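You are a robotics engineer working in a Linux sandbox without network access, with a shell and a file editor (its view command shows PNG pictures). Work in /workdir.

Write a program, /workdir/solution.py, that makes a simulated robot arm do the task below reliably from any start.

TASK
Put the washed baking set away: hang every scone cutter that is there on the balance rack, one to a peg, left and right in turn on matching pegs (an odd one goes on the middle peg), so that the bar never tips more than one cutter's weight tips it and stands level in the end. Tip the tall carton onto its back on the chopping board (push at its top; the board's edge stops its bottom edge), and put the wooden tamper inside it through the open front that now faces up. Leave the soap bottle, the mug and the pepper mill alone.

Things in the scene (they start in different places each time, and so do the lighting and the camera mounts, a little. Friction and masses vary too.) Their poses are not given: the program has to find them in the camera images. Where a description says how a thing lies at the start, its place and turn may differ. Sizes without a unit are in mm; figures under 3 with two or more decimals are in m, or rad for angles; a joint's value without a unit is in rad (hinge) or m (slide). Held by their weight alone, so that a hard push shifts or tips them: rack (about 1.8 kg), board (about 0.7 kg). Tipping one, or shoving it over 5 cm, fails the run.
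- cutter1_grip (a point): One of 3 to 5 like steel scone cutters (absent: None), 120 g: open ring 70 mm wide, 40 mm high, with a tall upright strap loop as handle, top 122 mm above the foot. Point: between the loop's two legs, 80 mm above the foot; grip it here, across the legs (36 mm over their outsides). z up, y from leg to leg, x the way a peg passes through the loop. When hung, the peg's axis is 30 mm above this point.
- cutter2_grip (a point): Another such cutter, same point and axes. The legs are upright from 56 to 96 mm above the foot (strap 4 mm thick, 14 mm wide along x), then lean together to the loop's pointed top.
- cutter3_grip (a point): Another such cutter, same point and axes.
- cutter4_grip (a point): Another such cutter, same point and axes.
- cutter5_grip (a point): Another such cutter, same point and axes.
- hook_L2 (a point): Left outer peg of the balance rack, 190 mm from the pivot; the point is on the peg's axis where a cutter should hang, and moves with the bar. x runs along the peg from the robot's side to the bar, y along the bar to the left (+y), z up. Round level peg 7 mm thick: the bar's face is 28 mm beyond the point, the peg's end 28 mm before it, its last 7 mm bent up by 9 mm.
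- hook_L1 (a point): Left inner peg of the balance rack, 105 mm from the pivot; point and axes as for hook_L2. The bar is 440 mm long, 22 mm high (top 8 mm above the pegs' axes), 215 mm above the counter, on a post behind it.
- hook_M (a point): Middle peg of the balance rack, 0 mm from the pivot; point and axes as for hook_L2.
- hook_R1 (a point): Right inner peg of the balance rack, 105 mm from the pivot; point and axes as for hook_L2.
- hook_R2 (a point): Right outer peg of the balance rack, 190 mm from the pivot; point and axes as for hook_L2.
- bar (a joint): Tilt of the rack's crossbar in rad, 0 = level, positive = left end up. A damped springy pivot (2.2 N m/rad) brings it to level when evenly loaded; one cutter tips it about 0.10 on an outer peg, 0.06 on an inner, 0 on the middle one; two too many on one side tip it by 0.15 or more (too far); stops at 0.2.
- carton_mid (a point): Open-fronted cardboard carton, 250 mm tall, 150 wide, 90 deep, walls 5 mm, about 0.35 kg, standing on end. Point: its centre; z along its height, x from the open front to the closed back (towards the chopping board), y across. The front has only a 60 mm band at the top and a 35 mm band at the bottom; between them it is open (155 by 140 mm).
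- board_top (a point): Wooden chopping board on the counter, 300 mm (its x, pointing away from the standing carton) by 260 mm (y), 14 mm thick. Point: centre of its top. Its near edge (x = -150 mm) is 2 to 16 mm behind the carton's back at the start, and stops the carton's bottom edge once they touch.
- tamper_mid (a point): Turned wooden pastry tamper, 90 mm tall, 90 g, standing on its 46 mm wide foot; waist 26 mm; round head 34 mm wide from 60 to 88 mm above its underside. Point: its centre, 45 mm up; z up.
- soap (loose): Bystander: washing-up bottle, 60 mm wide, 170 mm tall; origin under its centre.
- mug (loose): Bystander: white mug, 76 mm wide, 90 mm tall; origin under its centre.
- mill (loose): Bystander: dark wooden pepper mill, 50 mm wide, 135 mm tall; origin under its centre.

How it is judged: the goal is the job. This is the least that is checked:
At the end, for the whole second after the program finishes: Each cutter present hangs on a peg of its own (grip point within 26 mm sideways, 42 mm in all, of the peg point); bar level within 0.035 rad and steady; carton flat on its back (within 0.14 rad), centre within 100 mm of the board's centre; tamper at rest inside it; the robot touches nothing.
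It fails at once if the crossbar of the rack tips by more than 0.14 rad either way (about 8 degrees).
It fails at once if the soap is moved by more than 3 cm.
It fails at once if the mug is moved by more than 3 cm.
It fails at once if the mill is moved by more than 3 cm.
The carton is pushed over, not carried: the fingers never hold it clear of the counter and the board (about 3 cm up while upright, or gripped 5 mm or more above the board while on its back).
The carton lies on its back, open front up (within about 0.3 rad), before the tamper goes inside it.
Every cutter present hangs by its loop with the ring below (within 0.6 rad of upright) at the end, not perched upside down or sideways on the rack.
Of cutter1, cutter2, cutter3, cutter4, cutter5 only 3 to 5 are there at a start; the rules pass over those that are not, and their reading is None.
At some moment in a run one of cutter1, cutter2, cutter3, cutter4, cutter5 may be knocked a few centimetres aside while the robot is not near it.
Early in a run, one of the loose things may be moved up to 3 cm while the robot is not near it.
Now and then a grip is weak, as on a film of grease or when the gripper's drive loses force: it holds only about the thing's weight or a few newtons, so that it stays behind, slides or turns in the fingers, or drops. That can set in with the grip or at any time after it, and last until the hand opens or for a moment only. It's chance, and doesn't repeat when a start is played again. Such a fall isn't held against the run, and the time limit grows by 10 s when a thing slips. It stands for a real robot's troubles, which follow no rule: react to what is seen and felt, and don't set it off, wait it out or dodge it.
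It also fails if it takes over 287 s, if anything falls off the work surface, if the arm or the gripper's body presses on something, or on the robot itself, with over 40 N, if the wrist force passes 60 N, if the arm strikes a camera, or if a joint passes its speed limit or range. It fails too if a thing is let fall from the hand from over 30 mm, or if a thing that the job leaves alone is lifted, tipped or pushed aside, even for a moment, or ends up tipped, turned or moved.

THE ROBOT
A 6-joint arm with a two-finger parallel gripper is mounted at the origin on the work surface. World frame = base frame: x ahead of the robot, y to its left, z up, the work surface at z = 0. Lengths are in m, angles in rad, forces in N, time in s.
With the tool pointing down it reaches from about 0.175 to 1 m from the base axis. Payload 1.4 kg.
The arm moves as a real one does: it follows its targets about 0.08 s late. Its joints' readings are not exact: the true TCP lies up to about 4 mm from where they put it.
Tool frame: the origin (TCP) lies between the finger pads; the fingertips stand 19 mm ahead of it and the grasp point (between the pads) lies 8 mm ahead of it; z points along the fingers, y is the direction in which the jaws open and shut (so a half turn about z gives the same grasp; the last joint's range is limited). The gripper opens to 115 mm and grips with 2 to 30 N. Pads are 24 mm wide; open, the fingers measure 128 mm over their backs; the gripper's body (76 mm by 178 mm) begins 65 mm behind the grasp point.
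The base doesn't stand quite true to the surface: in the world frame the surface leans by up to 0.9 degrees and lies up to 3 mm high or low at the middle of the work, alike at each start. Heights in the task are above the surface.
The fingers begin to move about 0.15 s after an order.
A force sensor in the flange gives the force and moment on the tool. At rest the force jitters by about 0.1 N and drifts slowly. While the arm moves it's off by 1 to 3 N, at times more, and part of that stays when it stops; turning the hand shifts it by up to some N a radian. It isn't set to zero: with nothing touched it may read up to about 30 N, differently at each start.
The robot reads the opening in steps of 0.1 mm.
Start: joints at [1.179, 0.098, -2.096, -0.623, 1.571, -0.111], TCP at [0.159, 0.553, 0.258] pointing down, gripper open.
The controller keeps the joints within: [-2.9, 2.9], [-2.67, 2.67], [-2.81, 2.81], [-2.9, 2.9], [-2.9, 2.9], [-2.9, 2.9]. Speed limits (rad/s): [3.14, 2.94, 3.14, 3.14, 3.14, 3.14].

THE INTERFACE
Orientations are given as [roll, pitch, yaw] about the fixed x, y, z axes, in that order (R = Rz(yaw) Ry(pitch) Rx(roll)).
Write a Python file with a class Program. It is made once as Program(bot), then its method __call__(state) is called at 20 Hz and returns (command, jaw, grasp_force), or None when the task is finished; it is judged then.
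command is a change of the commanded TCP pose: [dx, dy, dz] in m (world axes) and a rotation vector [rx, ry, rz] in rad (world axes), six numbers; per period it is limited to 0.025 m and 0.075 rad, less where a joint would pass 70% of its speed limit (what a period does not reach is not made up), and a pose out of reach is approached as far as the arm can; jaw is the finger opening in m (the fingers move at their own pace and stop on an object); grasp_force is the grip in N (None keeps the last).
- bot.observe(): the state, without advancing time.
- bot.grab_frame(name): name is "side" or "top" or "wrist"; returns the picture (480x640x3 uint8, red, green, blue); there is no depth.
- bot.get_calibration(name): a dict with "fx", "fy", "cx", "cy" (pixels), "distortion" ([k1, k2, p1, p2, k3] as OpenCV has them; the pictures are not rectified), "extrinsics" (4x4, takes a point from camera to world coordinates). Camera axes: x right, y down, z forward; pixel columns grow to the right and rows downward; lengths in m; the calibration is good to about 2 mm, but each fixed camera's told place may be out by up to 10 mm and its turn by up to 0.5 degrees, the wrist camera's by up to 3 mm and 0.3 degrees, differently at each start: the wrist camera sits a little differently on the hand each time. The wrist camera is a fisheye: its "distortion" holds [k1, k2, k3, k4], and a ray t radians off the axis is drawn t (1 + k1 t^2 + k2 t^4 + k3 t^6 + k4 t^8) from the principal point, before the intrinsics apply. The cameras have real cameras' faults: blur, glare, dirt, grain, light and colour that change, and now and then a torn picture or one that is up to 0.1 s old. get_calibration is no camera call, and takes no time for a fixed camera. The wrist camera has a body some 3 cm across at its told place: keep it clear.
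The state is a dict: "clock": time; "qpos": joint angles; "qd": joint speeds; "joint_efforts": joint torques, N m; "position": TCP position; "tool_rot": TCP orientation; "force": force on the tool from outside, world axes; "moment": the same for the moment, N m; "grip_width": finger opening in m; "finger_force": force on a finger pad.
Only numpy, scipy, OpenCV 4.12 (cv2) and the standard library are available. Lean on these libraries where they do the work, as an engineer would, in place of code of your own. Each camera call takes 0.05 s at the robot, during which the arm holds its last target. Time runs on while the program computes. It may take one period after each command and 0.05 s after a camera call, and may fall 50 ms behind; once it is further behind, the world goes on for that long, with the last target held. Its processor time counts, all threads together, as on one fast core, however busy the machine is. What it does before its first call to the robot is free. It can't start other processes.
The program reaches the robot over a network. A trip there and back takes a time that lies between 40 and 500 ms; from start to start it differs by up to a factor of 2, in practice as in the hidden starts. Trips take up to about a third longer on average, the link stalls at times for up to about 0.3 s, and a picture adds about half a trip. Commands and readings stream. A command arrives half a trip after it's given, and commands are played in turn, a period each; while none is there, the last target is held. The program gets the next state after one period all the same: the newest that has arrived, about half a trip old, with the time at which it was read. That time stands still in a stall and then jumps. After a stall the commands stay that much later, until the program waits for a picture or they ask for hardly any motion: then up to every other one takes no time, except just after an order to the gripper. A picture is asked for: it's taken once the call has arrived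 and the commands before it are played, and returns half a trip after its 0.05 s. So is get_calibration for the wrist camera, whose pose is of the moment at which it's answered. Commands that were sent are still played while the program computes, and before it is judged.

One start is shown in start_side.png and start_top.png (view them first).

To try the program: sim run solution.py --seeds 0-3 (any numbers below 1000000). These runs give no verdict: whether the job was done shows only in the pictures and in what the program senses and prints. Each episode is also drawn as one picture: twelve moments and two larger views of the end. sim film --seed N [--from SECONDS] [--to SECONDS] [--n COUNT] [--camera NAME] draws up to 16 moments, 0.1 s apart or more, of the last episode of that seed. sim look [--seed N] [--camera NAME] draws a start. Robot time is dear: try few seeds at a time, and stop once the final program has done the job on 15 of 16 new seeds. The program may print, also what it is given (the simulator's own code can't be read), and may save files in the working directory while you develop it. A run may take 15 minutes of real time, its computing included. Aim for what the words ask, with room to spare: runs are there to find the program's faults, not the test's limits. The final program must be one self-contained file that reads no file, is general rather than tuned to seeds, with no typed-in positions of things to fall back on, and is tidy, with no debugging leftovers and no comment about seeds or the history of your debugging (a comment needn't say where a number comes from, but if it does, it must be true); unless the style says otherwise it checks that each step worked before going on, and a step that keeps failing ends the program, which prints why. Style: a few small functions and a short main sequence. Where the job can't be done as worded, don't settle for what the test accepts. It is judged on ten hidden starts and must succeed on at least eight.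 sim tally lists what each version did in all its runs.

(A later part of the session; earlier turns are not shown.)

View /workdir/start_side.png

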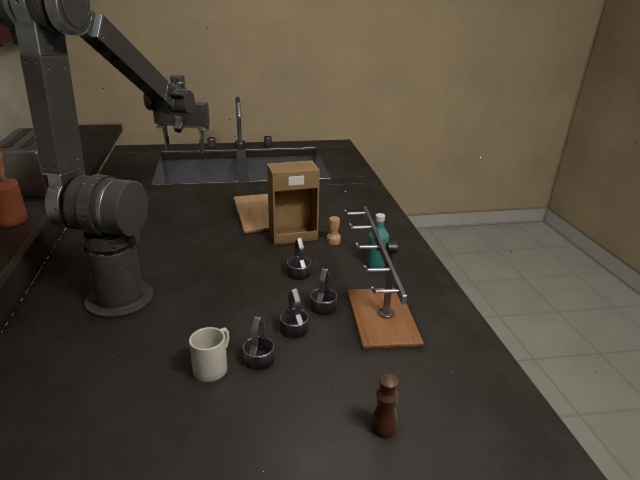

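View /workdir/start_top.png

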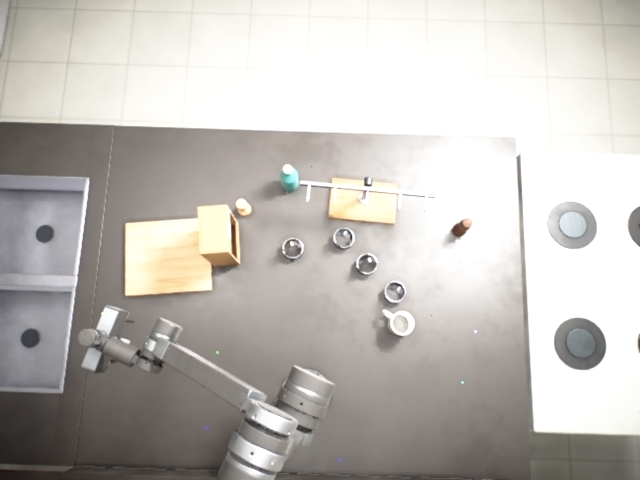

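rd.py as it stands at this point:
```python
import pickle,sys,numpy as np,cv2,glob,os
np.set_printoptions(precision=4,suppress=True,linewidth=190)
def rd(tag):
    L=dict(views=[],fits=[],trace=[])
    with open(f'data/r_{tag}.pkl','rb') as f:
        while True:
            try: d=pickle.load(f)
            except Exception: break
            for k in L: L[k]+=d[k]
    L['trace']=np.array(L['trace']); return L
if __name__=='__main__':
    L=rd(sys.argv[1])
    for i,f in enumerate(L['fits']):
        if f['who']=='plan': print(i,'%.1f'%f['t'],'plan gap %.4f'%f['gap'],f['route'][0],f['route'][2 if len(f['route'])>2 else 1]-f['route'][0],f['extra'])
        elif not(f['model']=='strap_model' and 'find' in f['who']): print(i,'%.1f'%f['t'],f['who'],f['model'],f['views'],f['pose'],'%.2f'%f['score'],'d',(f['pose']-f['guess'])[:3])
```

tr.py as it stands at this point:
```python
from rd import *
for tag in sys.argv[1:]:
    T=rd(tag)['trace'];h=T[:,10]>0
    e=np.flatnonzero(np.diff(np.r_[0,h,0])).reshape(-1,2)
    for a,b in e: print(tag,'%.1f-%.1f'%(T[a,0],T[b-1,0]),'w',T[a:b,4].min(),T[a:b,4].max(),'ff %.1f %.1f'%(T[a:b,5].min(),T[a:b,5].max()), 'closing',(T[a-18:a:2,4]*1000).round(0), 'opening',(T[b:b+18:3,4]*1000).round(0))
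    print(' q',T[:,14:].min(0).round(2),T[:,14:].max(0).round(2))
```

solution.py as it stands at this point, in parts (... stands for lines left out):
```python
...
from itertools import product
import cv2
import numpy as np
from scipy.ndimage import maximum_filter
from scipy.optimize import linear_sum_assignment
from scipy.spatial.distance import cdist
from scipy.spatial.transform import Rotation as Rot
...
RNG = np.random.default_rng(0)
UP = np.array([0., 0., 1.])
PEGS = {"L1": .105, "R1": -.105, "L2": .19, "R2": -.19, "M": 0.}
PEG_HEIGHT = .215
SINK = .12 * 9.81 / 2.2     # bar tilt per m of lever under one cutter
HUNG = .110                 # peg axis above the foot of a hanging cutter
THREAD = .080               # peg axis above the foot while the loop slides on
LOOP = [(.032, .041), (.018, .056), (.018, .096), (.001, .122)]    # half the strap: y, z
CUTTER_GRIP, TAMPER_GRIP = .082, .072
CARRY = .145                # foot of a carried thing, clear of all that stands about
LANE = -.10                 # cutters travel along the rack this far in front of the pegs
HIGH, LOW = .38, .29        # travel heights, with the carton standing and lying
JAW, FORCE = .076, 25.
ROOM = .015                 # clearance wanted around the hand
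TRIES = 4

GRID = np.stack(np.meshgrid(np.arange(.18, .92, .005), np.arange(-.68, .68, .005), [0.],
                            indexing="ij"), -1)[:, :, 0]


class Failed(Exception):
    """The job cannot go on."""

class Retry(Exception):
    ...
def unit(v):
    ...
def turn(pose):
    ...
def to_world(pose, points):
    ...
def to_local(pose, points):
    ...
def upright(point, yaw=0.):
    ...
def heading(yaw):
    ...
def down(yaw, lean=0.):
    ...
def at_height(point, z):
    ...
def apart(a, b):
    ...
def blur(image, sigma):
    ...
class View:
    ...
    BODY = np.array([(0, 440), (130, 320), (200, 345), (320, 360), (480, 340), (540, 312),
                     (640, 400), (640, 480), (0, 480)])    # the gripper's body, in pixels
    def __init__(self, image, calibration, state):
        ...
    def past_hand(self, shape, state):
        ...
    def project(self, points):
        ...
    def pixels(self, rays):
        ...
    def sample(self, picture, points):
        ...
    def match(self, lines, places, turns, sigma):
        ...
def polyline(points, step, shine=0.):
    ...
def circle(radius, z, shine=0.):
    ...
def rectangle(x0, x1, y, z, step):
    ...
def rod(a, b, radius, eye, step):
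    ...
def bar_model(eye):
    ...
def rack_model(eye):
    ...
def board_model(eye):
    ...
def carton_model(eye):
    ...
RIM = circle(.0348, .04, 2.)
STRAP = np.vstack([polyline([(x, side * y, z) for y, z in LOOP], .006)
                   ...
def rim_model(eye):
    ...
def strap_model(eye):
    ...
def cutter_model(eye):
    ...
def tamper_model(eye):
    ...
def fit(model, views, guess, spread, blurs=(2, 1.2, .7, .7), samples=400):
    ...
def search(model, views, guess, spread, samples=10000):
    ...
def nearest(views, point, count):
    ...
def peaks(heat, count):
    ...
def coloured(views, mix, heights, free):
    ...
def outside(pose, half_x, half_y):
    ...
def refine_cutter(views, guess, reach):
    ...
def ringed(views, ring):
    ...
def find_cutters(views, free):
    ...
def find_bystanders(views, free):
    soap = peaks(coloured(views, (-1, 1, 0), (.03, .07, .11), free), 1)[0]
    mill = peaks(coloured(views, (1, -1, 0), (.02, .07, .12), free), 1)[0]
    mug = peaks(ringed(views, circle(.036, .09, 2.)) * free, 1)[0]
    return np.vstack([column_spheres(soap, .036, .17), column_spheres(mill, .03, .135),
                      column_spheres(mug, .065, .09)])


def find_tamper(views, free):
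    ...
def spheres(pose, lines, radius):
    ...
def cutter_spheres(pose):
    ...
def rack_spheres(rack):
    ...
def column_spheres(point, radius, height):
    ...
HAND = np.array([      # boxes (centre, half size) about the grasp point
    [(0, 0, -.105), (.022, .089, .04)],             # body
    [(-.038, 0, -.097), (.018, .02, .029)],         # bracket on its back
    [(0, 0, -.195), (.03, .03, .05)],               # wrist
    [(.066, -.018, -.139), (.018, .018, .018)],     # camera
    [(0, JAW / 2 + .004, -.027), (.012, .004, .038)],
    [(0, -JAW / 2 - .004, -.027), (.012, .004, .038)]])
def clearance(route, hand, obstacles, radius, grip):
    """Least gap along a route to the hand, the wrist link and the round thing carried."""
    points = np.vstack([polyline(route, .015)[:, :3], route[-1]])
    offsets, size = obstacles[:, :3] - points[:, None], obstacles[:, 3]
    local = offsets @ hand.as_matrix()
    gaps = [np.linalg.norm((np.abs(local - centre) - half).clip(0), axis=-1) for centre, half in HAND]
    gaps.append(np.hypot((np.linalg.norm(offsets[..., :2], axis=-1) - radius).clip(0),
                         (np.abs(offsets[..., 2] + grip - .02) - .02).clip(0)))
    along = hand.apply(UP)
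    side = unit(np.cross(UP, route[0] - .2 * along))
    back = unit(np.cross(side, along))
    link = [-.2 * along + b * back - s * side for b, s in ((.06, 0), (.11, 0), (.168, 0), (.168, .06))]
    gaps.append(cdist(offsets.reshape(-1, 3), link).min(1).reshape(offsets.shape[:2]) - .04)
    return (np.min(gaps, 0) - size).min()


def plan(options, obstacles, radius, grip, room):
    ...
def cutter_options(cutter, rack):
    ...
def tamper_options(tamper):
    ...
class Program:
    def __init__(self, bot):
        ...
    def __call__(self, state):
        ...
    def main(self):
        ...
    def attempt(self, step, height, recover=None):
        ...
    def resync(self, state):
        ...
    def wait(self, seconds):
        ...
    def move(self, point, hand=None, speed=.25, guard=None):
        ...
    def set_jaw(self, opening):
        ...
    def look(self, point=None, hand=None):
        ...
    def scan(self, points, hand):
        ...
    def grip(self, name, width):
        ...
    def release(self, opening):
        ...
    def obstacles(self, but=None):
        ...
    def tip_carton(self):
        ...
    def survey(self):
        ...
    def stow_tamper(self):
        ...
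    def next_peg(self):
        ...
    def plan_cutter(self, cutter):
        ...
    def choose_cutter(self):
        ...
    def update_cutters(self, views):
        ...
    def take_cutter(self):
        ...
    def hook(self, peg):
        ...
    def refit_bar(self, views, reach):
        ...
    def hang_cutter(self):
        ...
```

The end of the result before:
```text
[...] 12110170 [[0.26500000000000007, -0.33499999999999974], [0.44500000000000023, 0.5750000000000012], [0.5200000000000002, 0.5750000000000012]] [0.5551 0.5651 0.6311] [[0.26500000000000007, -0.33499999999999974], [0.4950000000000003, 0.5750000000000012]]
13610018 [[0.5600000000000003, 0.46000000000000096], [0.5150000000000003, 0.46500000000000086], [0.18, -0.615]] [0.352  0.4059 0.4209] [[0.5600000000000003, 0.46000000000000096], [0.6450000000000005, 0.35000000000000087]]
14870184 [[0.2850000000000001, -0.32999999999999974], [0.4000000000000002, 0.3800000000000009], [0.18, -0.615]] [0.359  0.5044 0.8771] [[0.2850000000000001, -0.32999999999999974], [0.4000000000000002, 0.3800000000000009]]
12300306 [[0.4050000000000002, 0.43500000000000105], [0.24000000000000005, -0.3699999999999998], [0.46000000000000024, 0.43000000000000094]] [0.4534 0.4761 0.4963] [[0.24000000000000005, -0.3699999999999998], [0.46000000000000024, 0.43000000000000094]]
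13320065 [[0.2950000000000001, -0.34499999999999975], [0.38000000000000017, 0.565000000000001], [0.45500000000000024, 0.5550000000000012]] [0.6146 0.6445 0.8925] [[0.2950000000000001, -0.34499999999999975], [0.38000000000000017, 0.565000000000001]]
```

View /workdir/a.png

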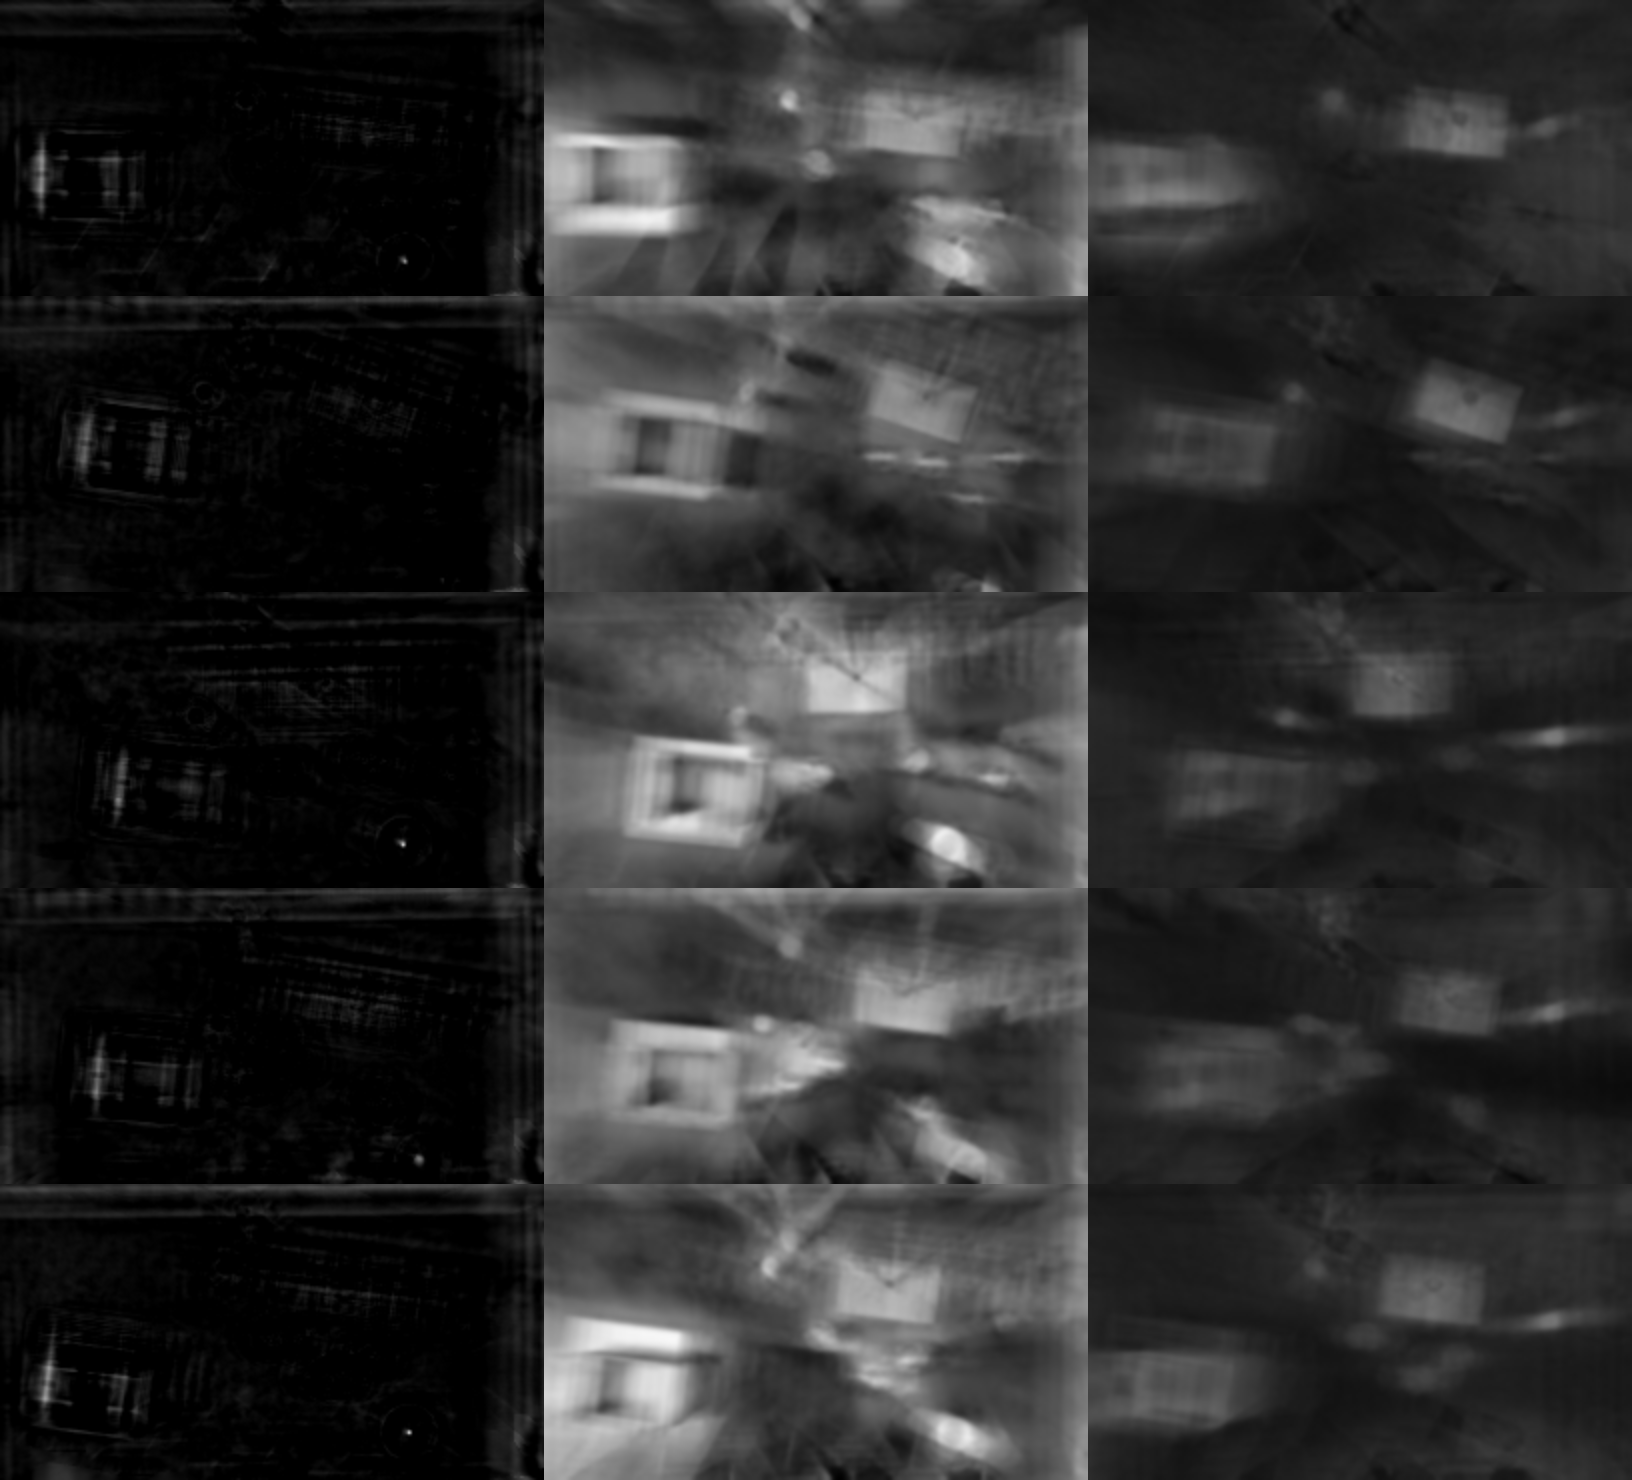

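```bash
cd /workdir; python3 - <<'EOF'
s=open('solution.py').read()
def rep(a,b,n=1):
    global s
    assert s.count(a)>=1,a
    s=s.replace(a,b)
rep("np.arange(.18, .92, .005), np.arange(-.68, .68, .005)","np.arange(.12, .92, .005), np.arange(-.62, .68, .005)")
rep("column_spheres(mug, .065, .09)","column_spheres(mug, .05, .09)")
rep('''    gaps.append(np.hypot((np.linalg.norm(offsets[..., :2], axis=-1) - radius).clip(0),
                         (np.abs(offsets[..., 2] + grip - .02) - .02).clip(0)))''','''    carried = np.hypot((np.linalg.norm(offsets[..., :2], axis=-1) - radius).clip(0),
                       (np.abs(offsets[..., 2] + grip - .02) - .02).clip(0))
    gaps.append(np.where(carried - size < (carried[0] - size).min() - .001, carried, 1))''')
open('solution.py','w').write(s)
EOF
cat > droptail.py <<'EOF'
_P2 = Program
class Program(_P2):
    n = 0; was = False; t0 = 0; until = -1
    PLAN = {2: 3.0, 3: 1.6, 5: 3.6, 7: 5.0, 9:2.4}
    def __call__(s, st):
        r = super().__call__(st)
        if r is None: return r
        if s.held and not s.was: s.n += 1; s.t0 = st['clock']; s.done = False
        s.was = bool(s.held)
        if s.held and s.n in s.PLAN and not s.done and st['clock'] - s.t0 > s.PLAN[s.n]:
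            s.done = True; s.until = st['clock'] + .35; print('DROP', s.held, st['clock'], st['position'])
        if st['clock'] < s.until: return r[0], .042, r[2]
        return r
    def release(s, opening):
        if s.held == 'cutter' and len(s.hung) == 2:
            s.held = None; s.jaw = opening
            yield from s.wait(.1)
            cal = None; F = []
            for _ in range(9):
                F.append((s.bot.grab_frame('wrist'), s.bot.observe()))
            cal = s.bot.get_calibration('wrist')
            print([(round(st['clock'], 2), round(_fit(bar_model, [_View(im, cal, st)], s.rack, [.002, .002, .002, .14, 0, .004])[0][3], 3).item()) for im, st in F])
        else:
            yield from super().release(opening)
EOF
cat solution.py devtail.py droptail.py > drop.py; sim run drop.py --seeds 6
```

```text
seed 6: stopped at 185.27 s: the program stopped with an error, or used up its computing time (185.27 s, 7.79 s of it while the program computed)
  peaks (forces smoothed over 0.04 s; joint_speed as a share of its limit): {'wrist_N': 19.11, 'joint_speed': 0.5}
  printed:
    Traceback (most recent call last):
      File "/workdir/drop.py", line 721, in __call__
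        r = super().__call__(st)
      File "/workdir/drop.py", line 708, in __call__
        pickle.dump(dict(views=_LOG['views'][s.saved:], fits=_LOG['fits'], trace=_LOG['trace']), f)
        ~~~~~~~~~~~^^^^^^^^^^^^^^^^^^^^^^^^^^^^^^^^^^^^^^^^^^^^^^^^^^^^^^^^^^^^^^^^^^^^^^^^^^^^^^^^
    OSError: [Errno 27] File too large
    tag 15860315
    DROP cutter 57.4333 [ 0.4763 -0.0657  0.2341]
    hang_cutter at 59 s: the cutter slipped out
    DROP cutter 81.95 [ 0.4809 -0.2214  0.2311]
    hang_cutter at 84 s: the cutter slipped out
    DROP cutter 128.8083 [ 0.5387 -0.2703  0.2381]
    hang_cutter at 130 s: the cutter slipped out
    hang_cutter at 151 s: the cutter slipped out
    DROP cutter 176.4417 [ 0.5447 -0.2707  0.2337]
    hang_cutter at 183 s: no cutter hangs on peg R1
seed 6 drawn, picture: /workdir/pics/film_14_6.png
1 run
```

View /workdir/pics/film_14_6.png

```bash
cd /workdir; ls -la data; python3 rd.py 15860315 | grep -v -e find_tamper -e column | awk '!/find_cutters/ || $(NF-5)>0.5' | cut -c1-170 | sed -n 9,200p; python3 tr.py 15860315
```

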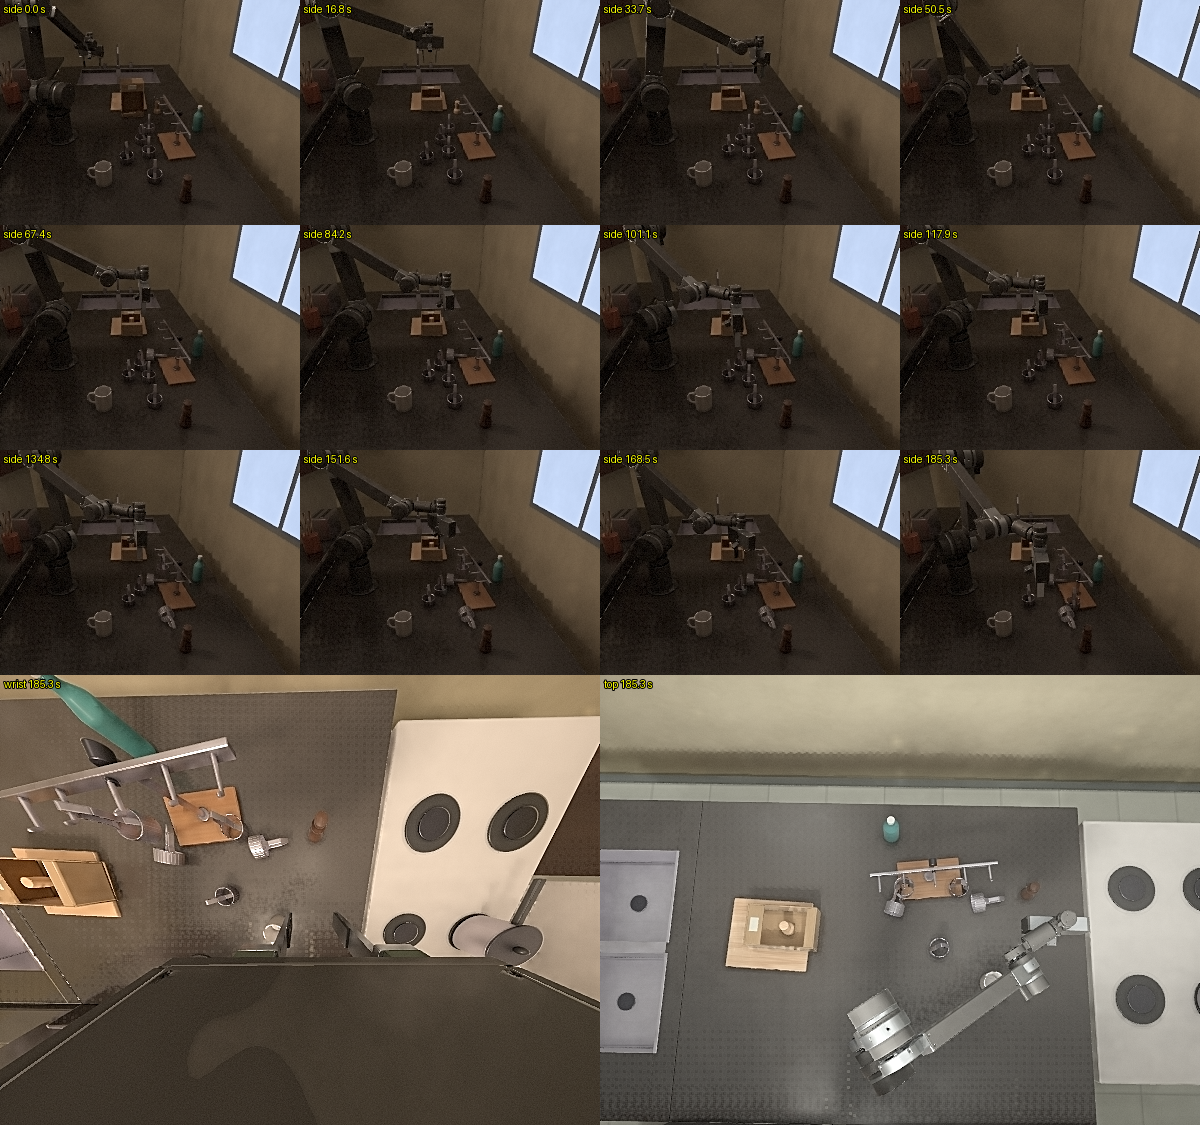

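```text
total 317044
drwxr-xr-x 2 agent agent     4096 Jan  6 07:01 .
drwxr-xr-x 4 agent agent     4096 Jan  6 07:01 ..
-rw-r--r-- 1 agent agent  9224722 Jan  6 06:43 d_1211.pkl
-rw-r--r-- 1 agent agent  9224722 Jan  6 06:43 d_1230.pkl
-rw-r--r-- 1 agent agent  9224722 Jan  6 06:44 d_1332.pkl
-rw-r--r-- 1 agent agent  9224722 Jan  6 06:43 d_1361.pkl
-rw-r--r-- 1 agent agent  9224722 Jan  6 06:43 d_1487.pkl
-rw-r--r-- 1 agent agent  9224722 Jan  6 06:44 d_1586.pkl
-rw-r--r-- 1 agent agent 13836940 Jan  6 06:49 hand.pkl
-rw-r--r-- 1 agent agent 40999472 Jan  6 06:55 r_12110170.pkl
-rw-r--r-- 1 agent agent 43814911 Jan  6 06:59 r_12300306.pkl
-rw-r--r-- 1 agent agent 23312951 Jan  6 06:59 r_13320065.pkl
-rw-r--r-- 1 agent agent 43820252 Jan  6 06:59 r_13610018.pkl
-rw-r--r-- 1 agent agent 36360285 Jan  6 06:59 r_14870184.pkl
-rw-r--r-- 1 agent agent 67108864 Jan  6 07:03 r_15860315.pkl
8 28.9 survey bar_model [8, 9, 7, 6] [ 0.5905 -0.1608  0.2201 -0.0087  0.      0.0791] 0.55 d [0.     0.0005 0.0002]
12 28.9 find_cutters/refine_cutter rim_model [8, 9, 7] [ 0.4806 -0.2212  0.002   0.      0.      0.    ] 1.32 d [ 0.0006 -0.0012  0.002 ]
14 28.9 find_cutters/refine_cutter rim_model [7, 6, 8] [ 0.5155  0.0142 -0.0011  0.      0.      0.    ] 1.22 d [ 0.0005 -0.0008 -0.0011]
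16 28.9 find_cutters/refine_cutter rim_model [8, 7, 9] [ 0.4564 -0.0999  0.0001  0.      0.      0.    ] 1.26 d [0.0014 0.0001 0.0001]
18 28.9 find_cutters/refine_cutter rim_model [10, 9, 8] [ 0.4813 -0.4041  0.0044  0.      0.      0.    ] 1.18 d [0.0013 0.0009 0.0044]
20 28.9 find_cutters/refine_cutter rim_model [8, 9, 7] [ 0.3754 -0.1969  0.0022  0.      0.      0.    ] 0.75 d [ 0.0004 -0.0019  0.0022]
22 28.9 find_cutters/refine_cutter rim_model [5, 6, 7] [ 0.6184  0.2371 -0.0097  0.      0.      0.    ] 0.29 d [-0.0066 -0.0029 -0.0097]
36 28.9 plan gap 0.0400 [0.607  0.2468 0.0721] [0.    0.    0.145] ()
37 35.7 stow_tamper tamper_model [11, 12] [0.6064 0.2446 0.     0.     0.     0.    ] 0.62 d [-0.0006 -0.0022 -0.0001]
38 45.2 stow_tamper tamper_model [13, 14] [0.4371 0.3696 0.0189 0.     0.     0.    ] 0.53 d [ 0.0005 -0.0008 -0.0012]
39 45.2 plan gap 0.0150 [0.5155 0.0142 0.0809] [0.   0.   0.05] (0.6,)
40 45.2 plan gap 0.0150 [ 0.4806 -0.2212  0.084 ] [0.   0.   0.05] (0,)
41 45.2 plan gap 0.0150 [ 0.4813 -0.4041  0.0864] [0.   0.   0.05] (0,)
42 45.2 plan gap 0.0150 [ 0.4564 -0.0999  0.0821] [0.   0.   0.05] (0,)
43 45.2 plan gap 0.0150 [ 0.3754 -0.1969  0.0842] [0.   0.   0.05] (0,)
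44 48.8 find_cutters/refine_cutter rim_model [16, 15] [ 0.5159  0.0141 -0.0001  0.      0.      0.    ] 1.50 d [ 0.0009 -0.0009 -0.0001]
46 48.8 find_cutters/refine_cutter rim_model [16, 15] [ 0.482  -0.2199  0.0028  0.      0.      0.    ] 1.37 d [0.002  0.0001 0.0028]
48 48.8 find_cutters/refine_cutter rim_model [16, 15] [ 0.4575 -0.1004 -0.0021  0.      0.      0.    ] 1.26 d [-0.0025 -0.0004 -0.0021]
50 48.8 find_cutters/refine_cutter rim_model [16, 15] [ 0.4841 -0.4039  0.0021  0.      0.      0.    ] 1.00 d [-0.0009  0.0011  0.0021]
52 48.8 find_cutters/refine_cutter rim_model [16, 15] [ 0.3763 -0.1974 -0.      0.      0.      0.    ] 0.89 d [ 0.0013 -0.0024 -0.    ]
54 48.8 find_cutters/refine_cutter rim_model [16, 15] [ 0.2649 -0.3683 -0.0104  0.      0.      0.    ] 0.61 d [-0.0051 -0.0083 -0.0104]
56 48.8 find_cutters/refine_cutter rim_model [16, 15] [ 0.7087 -0.5124  0.0067  0.      0.      0.    ] 0.48 d [-0.0013  0.0076  0.0067]
58 48.8 find_cutters/refine_cutter rim_model [16, 15] [ 0.6933 -0.3176  0.0061  0.      0.      0.    ] 0.37 d [-0.0017  0.0074  0.0061]
60 48.8 plan gap 0.0150 [0.5159 0.0141 0.0819] [0.   0.   0.05] (0.6,)
61 52.7 take_cutter rim_model [17] [ 0.5133  0.0135 -0.0001  0.      0.     -0.1455] 1.77 d [-0.0026 -0.0006  0.    ]
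62 58.9 hang_cutter/refit_bar bar_model [18, 19] [ 0.5889 -0.1612  0.2198 -0.0121  0.      0.0796] 0.56 d [-0.0016 -0.0004 -0.0003]
63 58.9 hang_cutter cutter_model [19] [ 0.5324 -0.0629  0.1403  0.     -0.051   0.0791] 0.14 d [ 0.012  -0.0019  0.0104]
64 70.5 survey/search rack_model [21, 22, 23, 24] [ 0.5917 -0.1614  0.218   0.      0.      0.0837] 0.39 d [-0.0283  0.0186  0.    ]
65 70.5 survey/search rack_model [21, 22, 23, 24] [ 0.5903 -0.1616  0.2199  0.      0.      0.0814] 0.54 d [-0.0013 -0.0002  0.0019]
66 70.5 survey bar_model [22, 21, 23, 24] [ 0.5905 -0.1609  0.2199 -0.0107  0.      0.0777] 0.54 d [ 0.0002  0.0007 -0.0001]
70 70.5 find_cutters/refine_cutter rim_model [22, 21, 23] [ 0.4803 -0.2213  0.0017  0.      0.      0.    ] 1.30 d [ 0.0003 -0.0013  0.0017]
72 70.5 find_cutters/refine_cutter rim_model [22, 23, 21] [ 0.4482 -0.1066  0.0002  0.      0.      0.    ] 1.26 d [-0.0018 -0.0016  0.0002]
74 70.5 find_cutters/refine_cutter rim_model [20, 21, 22] [ 0.4813 -0.4037  0.0038  0.      0.      0.    ] 1.25 d [0.0013 0.0013 0.0038]
76 70.5 find_cutters/refine_cutter rim_model [22, 21, 23] [ 0.3746 -0.1973  0.0003  0.      0.      0.    ] 1.11 d [-0.0004 -0.0023  0.0003]
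80 70.5 find_cutters/refine_cutter rim_model [25, 24, 23] [0.4382 0.6232 0.0051 0.     0.     0.    ] 0.05 d [-0.0018  0.0032  0.0051]
86 70.5 plan gap 0.0150 [ 0.4803 -0.2213  0.0837] [0.   0.   0.05] (0,)
87 70.5 plan gap 0.0150 [ 0.4813 -0.4037  0.0858] [0.   0.   0.05] (0,)
88 70.5 plan gap 0.0150 [ 0.4482 -0.1066  0.0822] [0.   0.   0.05] (0,)
89 70.5 plan gap 0.0150 [ 0.3746 -0.1973  0.0823] [0.   0.   0.05] (0,)
90 75.8 find_cutters/refine_cutter rim_model [27, 26] [ 0.4805 -0.2212  0.0028  0.      0.      0.    ] 1.53 d [ 0.0005 -0.0012  0.0028]
92 75.8 find_cutters/refine_cutter rim_model [26, 27] [ 0.4485 -0.1069  0.0022  0.      0.      0.    ] 1.30 d [-0.0015 -0.0019  0.0022]
94 75.8 find_cutters/refine_cutter rim_model [27, 26] [ 0.4829 -0.4036  0.0053  0.      0.      0.    ] 1.30 d [-0.0021  0.0014  0.0053]
96 75.8 find_cutters/refine_cutter rim_model [26, 27] [ 0.3755 -0.197   0.0038  0.      0.      0.    ] 1.23 d [ 0.0005 -0.002   0.0038]
98 75.8 find_cutters/refine_cutter rim_model [26, 27] [ 0.412   0.6109 -0.0043  0.      0.      0.    ] 0.95 d [-0.008  -0.0041 -0.0043]
100 75.8 find_cutters/refine_cutter rim_model [26, 27] [ 0.3767  0.6138 -0.0052  0.      0.      0.    ] 1.16 d [-0.0033 -0.0062 -0.0052]
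104 75.8 find_cutters/refine_cutter rim_model [26, 27] [0.7074 0.0696 0.0066 0.     0.     0.    ] 0.44 d [-0.0026 -0.0054  0.0066]
106 75.8 plan gap 0.0150 [ 0.4805 -0.2212  0.0848] [0.   0.   0.05] (0,)
107 78.7 take_cutter rim_model [28] [ 0.4799 -0.2212  0.0028  0.      0.     -0.1615] 1.17 d [-0.0006 -0.      0.    ]
108 95.0 survey/search rack_model [31, 32, 33, 34] [ 0.5904 -0.1611  0.218   0.      0.      0.0814] 0.39 d [-0.0296  0.0189  0.    ]
109 95.0 survey/search rack_model [31, 32, 33, 34] [ 0.5903 -0.1615  0.2198  0.      0.      0.0815] 0.54 d [-0.0001 -0.0004  0.0018]
110 95.0 survey bar_model [32, 31, 33, 34] [ 0.5906 -0.1608  0.2198 -0.0105  0.      0.0782] 0.54 d [ 0.0003  0.0007 -0.    ]
114 95.0 find_cutters/refine_cutter rim_model [32, 33, 31] [ 0.4481 -0.1066 -0.0003  0.      0.      0.    ] 1.25 d [-0.0019 -0.0016 -0.0003]
116 95.0 find_cutters/refine_cutter rim_model [31, 32, 30] [ 0.4752 -0.2524  0.0033  0.      0.      0.    ] 1.28 d [ 0.0002 -0.0024  0.0033]
118 95.0 find_cutters/refine_cutter rim_model [30, 31, 32] [ 0.4813 -0.4038  0.0041  0.      0.      0.    ] 1.26 d [0.0013 0.0012 0.0041]
120 95.0 find_cutters/refine_cutter rim_model [32, 31, 33] [ 0.3747 -0.1974  0.0003  0.      0.      0.    ] 1.12 d [-0.0003 -0.0024  0.0003]
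124 95.0 find_cutters/refine_cutter rim_model [35, 34, 33] [ 0.4346  0.6326 -0.0044  0.      0.      0.    ] 0.06 d [-0.0004  0.0076 -0.0044]
130 95.0 plan gap 0.0150 [ 0.4752 -0.2524  0.0853] [0.   0.   0.05] (0.2,)
131 95.0 plan gap 0.0150 [ 0.4813 -0.4038  0.0861] [0.   0.   0.05] (0,)
132 95.0 plan gap 0.0150 [ 0.4481 -0.1066  0.0817] [0.   0.   0.05] (0,)
133 95.0 plan gap 0.0150 [ 0.3747 -0.1974  0.0823] [0.   0.   0.05] (0,)
134 100.7 find_cutters/refine_cutter rim_model [37, 36] [ 0.476  -0.252   0.0031  0.      0.      0.    ] 1.52 d [ 0.001  -0.002   0.0031]
136 100.7 find_cutters/refine_cutter rim_model [37, 36] [ 0.4826 -0.4034  0.0047  0.      0.      0.    ] 1.44 d [0.0026 0.0016 0.0047]
138 100.7 find_cutters/refine_cutter rim_model [36, 37] [ 0.3746 -0.1972  0.0019  0.      0.      0.    ] 1.37 d [-0.0004 -0.0022  0.0019]
140 100.7 find_cutters/refine_cutter rim_model [36, 37] [ 0.4476 -0.1065  0.0005  0.      0.      0.    ] 1.14 d [-0.0024 -0.0015  0.0005]
142 100.7 find_cutters/refine_cutter rim_model [36, 37] [ 0.3799  0.6138 -0.0015  0.      0.      0.    ] 1.15 d [-0.0001 -0.0062 -0.0015]
144 100.7 find_cutters/refine_cutter rim_model [36, 37] [ 0.4814  0.6066 -0.0006  0.      0.      0.    ] 1.08 d [ 0.0014 -0.0084 -0.0006]
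146 100.7 find_cutters/refine_cutter rim_model [36, 37] [ 0.41    0.6104 -0.0011  0.      0.      0.    ] 0.95 d [-0.01   -0.0046 -0.0011]
148 100.7 find_cutters/refine_cutter rim_model [37, 36] [ 0.2215 -0.3953  0.0099  0.      0.      0.    ] 0.38 d [0.0015 0.0047 0.0099]
150 100.7 plan gap 0.0150 [ 0.476  -0.252   0.0851] [0.   0.   0.05] (0.2,)
151 103.6 take_cutter rim_model [38] [ 0.4751 -0.2521  0.0031  0.      0.     -0.1328] 1.50 d [-0.0009 -0.0001  0.    ]
152 109.6 hang_cutter/refit_bar bar_model [39, 40] [ 0.5902 -0.161   0.2208 -0.0118  0.      0.0781] 0.57 d [-0.0004 -0.0002  0.0009]
153 109.6 hang_cutter cutter_model [40] [ 0.5189 -0.0616  0.1477  0.     -0.0041  0.0782] 0.33 d [-0.0016 -0.0007  0.0147]
154 112.9 release bar_model [41] [ 0.5902 -0.161   0.2199 -0.0103  0.      0.0811] 0.48 d [ 0.0001  0.     -0.0008]
155 117.3 hang_cutter/refit_bar bar_model [42, 43] [ 0.5901 -0.1604  0.2198 -0.0658  0.      0.0787] 0.57 d [-0.      0.0006 -0.0009]
156 117.3 hang_cutter rim_model [42, 43] [ 0.5815 -0.0573  0.1016  0.      0.      0.0782] 1.00 d [ 0.0016 -0.0012 -0.0013]
157 117.3 plan gap 0.0150 [ 0.4826 -0.4034  0.0867] [0.   0.   0.05] (0,)
158 117.3 plan gap 0.0150 [ 0.4476 -0.1065  0.0825] [0.   0.   0.05] (0,)
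159 117.3 plan gap 0.0150 [ 0.3746 -0.1972  0.0839] [0.   0.   0.05] (0,)
160 120.7 find_cutters/refine_cutter rim_model [45, 44] [ 0.4812 -0.4039  0.0043  0.      0.      0.    ] 1.57 d [0.0012 0.0011 0.0043]
162 120.7 find_cutters/refine_cutter rim_model [44, 45] [ 0.4465 -0.1054 -0.0011  0.      0.      0.    ] 1.31 d [ 0.0015 -0.0004 -0.0011]
164 120.7 find_cutters/refine_cutter rim_model [44, 45] [ 0.3735 -0.1968  0.0019  0.      0.      0.    ] 1.33 d [-0.0015 -0.0018  0.0019]
166 120.7 find_cutters/refine_cutter rim_model [44, 45] [ 0.3807  0.6302 -0.0001  0.      0.      0.    ] 1.17 d [-0.0043  0.0002 -0.0001]
168 120.7 find_cutters/refine_cutter rim_model [44, 45] [0.476  0.6263 0.0003 0.     0.     0.    ] 1.10 d [0.001  0.0013 0.0003]
170 120.7 find_cutters/refine_cutter rim_model [45, 44] [ 0.2095 -0.3879  0.0042  0.      0.      0.    ] 0.61 d [0.0045 0.0021 0.0042]
174 120.7 find_cutters/refine_cutter rim_model [44, 45] [ 0.7399 -0.1564  0.0092  0.      0.      0.    ] 0.44 d [-0.0051 -0.0014  0.0092]
176 120.7 plan gap 0.0150 [ 0.4812 -0.4039  0.0863] [0.   0.   0.05] (0,)
177 123.5 take_cutter rim_model [46] [ 0.4804 -0.4037  0.0043  0.      0.     -0.1115] 1.12 d [-0.0008  0.0002  0.    ]
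178 129.3 hang_cutter/refit_bar bar_model [47, 48] [ 0.5893 -0.162   0.22   -0.0636  0.      0.0788] 0.54 d [-0.0008 -0.0015  0.0002]
179 129.3 hang_cutter cutter_model [48] [ 0.5351 -0.2699  0.1497  0.     -0.0017  0.0787] 0.28 d [-0.0015 -0.0001  0.0154]
183 140.6 find_cutters/refine_cutter rim_model [51, 52, 50] [ 0.4481 -0.1064 -0.0001  0.      0.      0.    ] 1.23 d [-0.0019 -0.0014 -0.0001]
185 140.6 find_cutters/refine_cutter rim_model [51, 50, 52] [ 0.3745 -0.197   0.0001  0.      0.      0.    ] 1.15 d [-0.0005 -0.002   0.0001]
187 140.6 find_cutters/refine_cutter rim_model [50, 49, 51] [ 0.5566 -0.3437  0.0023  0.      0.      0.    ] 0.32 d [0.0066 0.0013 0.0023]
189 140.6 find_cutters/refine_cutter rim_model [49, 51, 50] [ 0.2582 -0.3775 -0.0053  0.      0.      0.    ] 0.16 d [-0.0018 -0.0025 -0.0053]
191 140.6 find_cutters/refine_cutter rim_model [54, 53, 52] [ 0.4332  0.6308 -0.0097  0.      0.      0.    ] 0.06 d [-0.0018  0.0058 -0.0097]
193 140.6 find_cutters/refine_cutter rim_model [52, 51, 53] [ 0.534  -0.0197  0.0047  0.      0.      0.    ] 0.25 d [-0.001   0.0003  0.0047]
195 140.6 find_cutters/refine_cutter rim_model [49, 50, 51] [ 0.533  -0.4087  0.0097  0.      0.      0.    ] 0.25 d [-0.002   0.0063  0.0097]
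199 140.6 plan gap 0.0150 [ 0.4481 -0.1064  0.0819] [0.   0.   0.05] (0,)
200 140.6 plan gap 0.0150 [ 0.3745 -0.197   0.0821] [0.   0.   0.05] (0,)
201 145.1 find_cutters/refine_cutter rim_model [56, 55] [ 0.4493 -0.1065 -0.0007  0.      0.      0.    ] 1.55 d [-0.0007 -0.0015 -0.0007]
203 145.1 find_cutters/refine_cutter rim_model [56, 55] [ 0.3763 -0.1965  0.003   0.      0.      0.    ] 1.20 d [ 0.0013 -0.0015  0.003 ]
205 145.1 find_cutters/refine_cutter rim_model [56, 55] [ 0.2304 -0.4287  0.0085  0.      0.      0.    ] 0.60 d [0.0054 0.0063 0.0085]
207 145.1 find_cutters/refine_cutter rim_model [55, 56] [ 0.7303 -0.0266  0.0037  0.      0.      0.    ] 0.52 d [ 0.0003 -0.0016  0.0037]
213 145.1 find_cutters/refine_cutter rim_model [56, 55] [ 0.2608 -0.3737 -0.0101  0.      0.      0.    ] 0.42 d [-0.0042 -0.0037 -0.0101]
215 145.1 find_cutters/refine_cutter rim_model [56, 55] [ 0.7762 -0.4212  0.0074  0.      0.      0.    ] 0.42 d [-0.0088  0.0038  0.0074]
217 145.1 plan gap 0.0150 [ 0.4493 -0.1065  0.0813] [0.   0.   0.05] (0,)
218 148.3 take_cutter rim_model [57] [ 0.4487 -0.1078 -0.0007  0.      0.      0.5131] 1.05 d [-0.0006 -0.0013  0.    ]
222 162.1 find_cutters/refine_cutter rim_model [60, 61, 59] [ 0.4485 -0.1082  0.0004  0.      0.      0.    ] 1.24 d [-0.0015  0.0018  0.0004]
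224 162.1 find_cutters/refine_cutter rim_model [60, 59, 61] [ 0.3747 -0.1973  0.0003  0.      0.      0.    ] 1.12 d [-0.0003 -0.0023  0.0003]
228 162.1 find_cutters/refine_cutter rim_model [59, 58, 60] [ 0.5568 -0.3446  0.0039  0.      0.      0.    ] 0.33 d [0.0068 0.0004 0.0039]
230 162.1 find_cutters/refine_cutter rim_model [63, 62, 61] [ 0.4327  0.6331 -0.0049  0.      0.      0.    ] 0.07 d [-0.0023  0.0081 -0.0049]
232 162.1 find_cutters/refine_cutter rim_model [63, 62, 61] [ 0.3788  0.631  -0.0034  0.      0.      0.    ] 0.08 d [-0.0062  0.001  -0.0034]
236 162.1 find_cutters/refine_cutter rim_model [61, 60, 62] [ 0.5344 -0.0186  0.0084  0.      0.      0.    ] 0.26 d [0.0044 0.0064 0.0084]
238 162.1 plan gap 0.0150 [ 0.4485 -0.1082  0.0824] [0.   0.   0.05] (0,)
239 162.1 plan gap 0.0150 [ 0.3747 -0.1973  0.0823] [0.   0.   0.05] (0,)
240 166.6 find_cutters/refine_cutter rim_model [65, 64] [ 0.4498 -0.1082 -0.0004  0.      0.      0.    ] 1.53 d [-0.0002  0.0018 -0.0004]
242 166.6 find_cutters/refine_cutter rim_model [65, 64] [ 0.3764 -0.1964  0.0036  0.      0.      0.    ] 1.30 d [ 0.0014 -0.0014  0.0036]
244 166.6 find_cutters/refine_cutter rim_model [65, 64] [ 0.2299 -0.4292  0.0078  0.      0.      0.    ] 0.63 d [0.0049 0.0058 0.0078]
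246 166.6 find_cutters/refine_cutter rim_model [64, 65] [ 0.7309 -0.0256  0.003   0.      0.      0.    ] 0.55 d [ 0.0009 -0.0006  0.003 ]
250 166.6 find_cutters/refine_cutter rim_model [65, 64] [ 0.2604 -0.3745 -0.0108  0.      0.      0.    ] 0.47 d [-0.0046 -0.0045 -0.0108]
252 166.6 find_cutters/refine_cutter rim_model [64, 65] [0.7144 0.0598 0.0079 0.     0.     0.    ] 0.38 d [-0.0056 -0.0002  0.0079]
254 166.6 find_cutters/refine_cutter rim_model [65, 64] [ 0.7501 -0.2136  0.0078  0.      0.      0.    ] 0.38 d [-0.0049  0.0014  0.0078]
256 166.6 plan gap 0.0150 [ 0.4498 -0.1082  0.0816] [0.   0.   0.05] (0,)
257 169.8 take_cutter rim_model [66] [ 0.449  -0.1093 -0.0004  0.      0.      0.5132] 1.08 d [-0.0008 -0.0011  0.    ]
258 175.8 hang_cutter/refit_bar bar_model [67, 68] [ 0.5895 -0.1617  0.2198 -0.0631  0.      0.0798] 0.52 d [ 0.0001  0.0002 -0.0002]
259 175.8 hang_cutter cutter_model [68] [ 0.5335 -0.271   0.1471  0.      0.0085  0.0788] 0.37 d [-0.0023  0.0003  0.0175]
260 179.0 release bar_model [69] [ 0.5897 -0.1632  0.2182 -0.1128  0.      0.0794] 0.16 d [ 0.0003 -0.0015 -0.0017]
261 183.4 hang_cutter/refit_bar bar_model [70, 71] [ 0.5901 -0.1637  0.2219 -0.0807  0.      0.0936] 0.44 d [ 0.0007 -0.002   0.0021]
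262 183.4 hang_cutter rim_model [70, 71] [ 0.6102 -0.2597  0.1257  0.      0.      0.0788] 0.22 d [0.0123 0.0084 0.0054]
15860315 37.8-41.5 w 0.03335 0.03335 ff 25.0 25.0 closing [76. 76. 76. 76. 76. 65. 50. 34. 33.] opening [33. 33. 34. 54. 60. 60.]
15860315 54.4-58.5 w 0.000725 0.039005 ff 0.0 24.9 closing [76. 76. 76. 70. 55. 38. 36. 36. 36.] opening [0. 0. 0. 0. 0. 0.]
15860315 80.3-83.1 w 0.000435 0.04205 ff 0.0 25.0 closing [76. 76. 76. 70. 55. 38. 36. 36. 36.] opening [0. 0. 0. 0. 0. 0.]
15860315 105.2-112.4 w 0.035815 0.035815 ff 25.0 25.0 closing [76. 76. 76. 76. 70. 55. 39. 36. 36.] opening [36. 36. 45. 57. 58. 58.]
15860315 125.2-129.9 w 0.01305 0.04205 ff 0.0 25.0 closing [76. 76. 76. 70. 56. 39. 36. 36. 36.] opening [6. 0. 0. 0. 0. 0.]
15860315 149.9-150.5 w 0.007685 0.03596 ff 5.9 6.1 closing [76. 76. 76. 70. 55. 39. 36. 36. 36.] opening [3. 0. 0. 0. 0. 0.]
15860315 171.4-178.5 w 0.006235 0.04205 ff 0.0 25.1 closing [76. 76. 76. 70. 55. 38. 36. 36. 36.] opening [ 6.  6. 13. 35. 56. 58.]
 q [-1.   -0.57 -2.63 -2.25  1.54 -1.35] [ 1.18  0.75 -1.85 -0.14  1.83  0.82]
```

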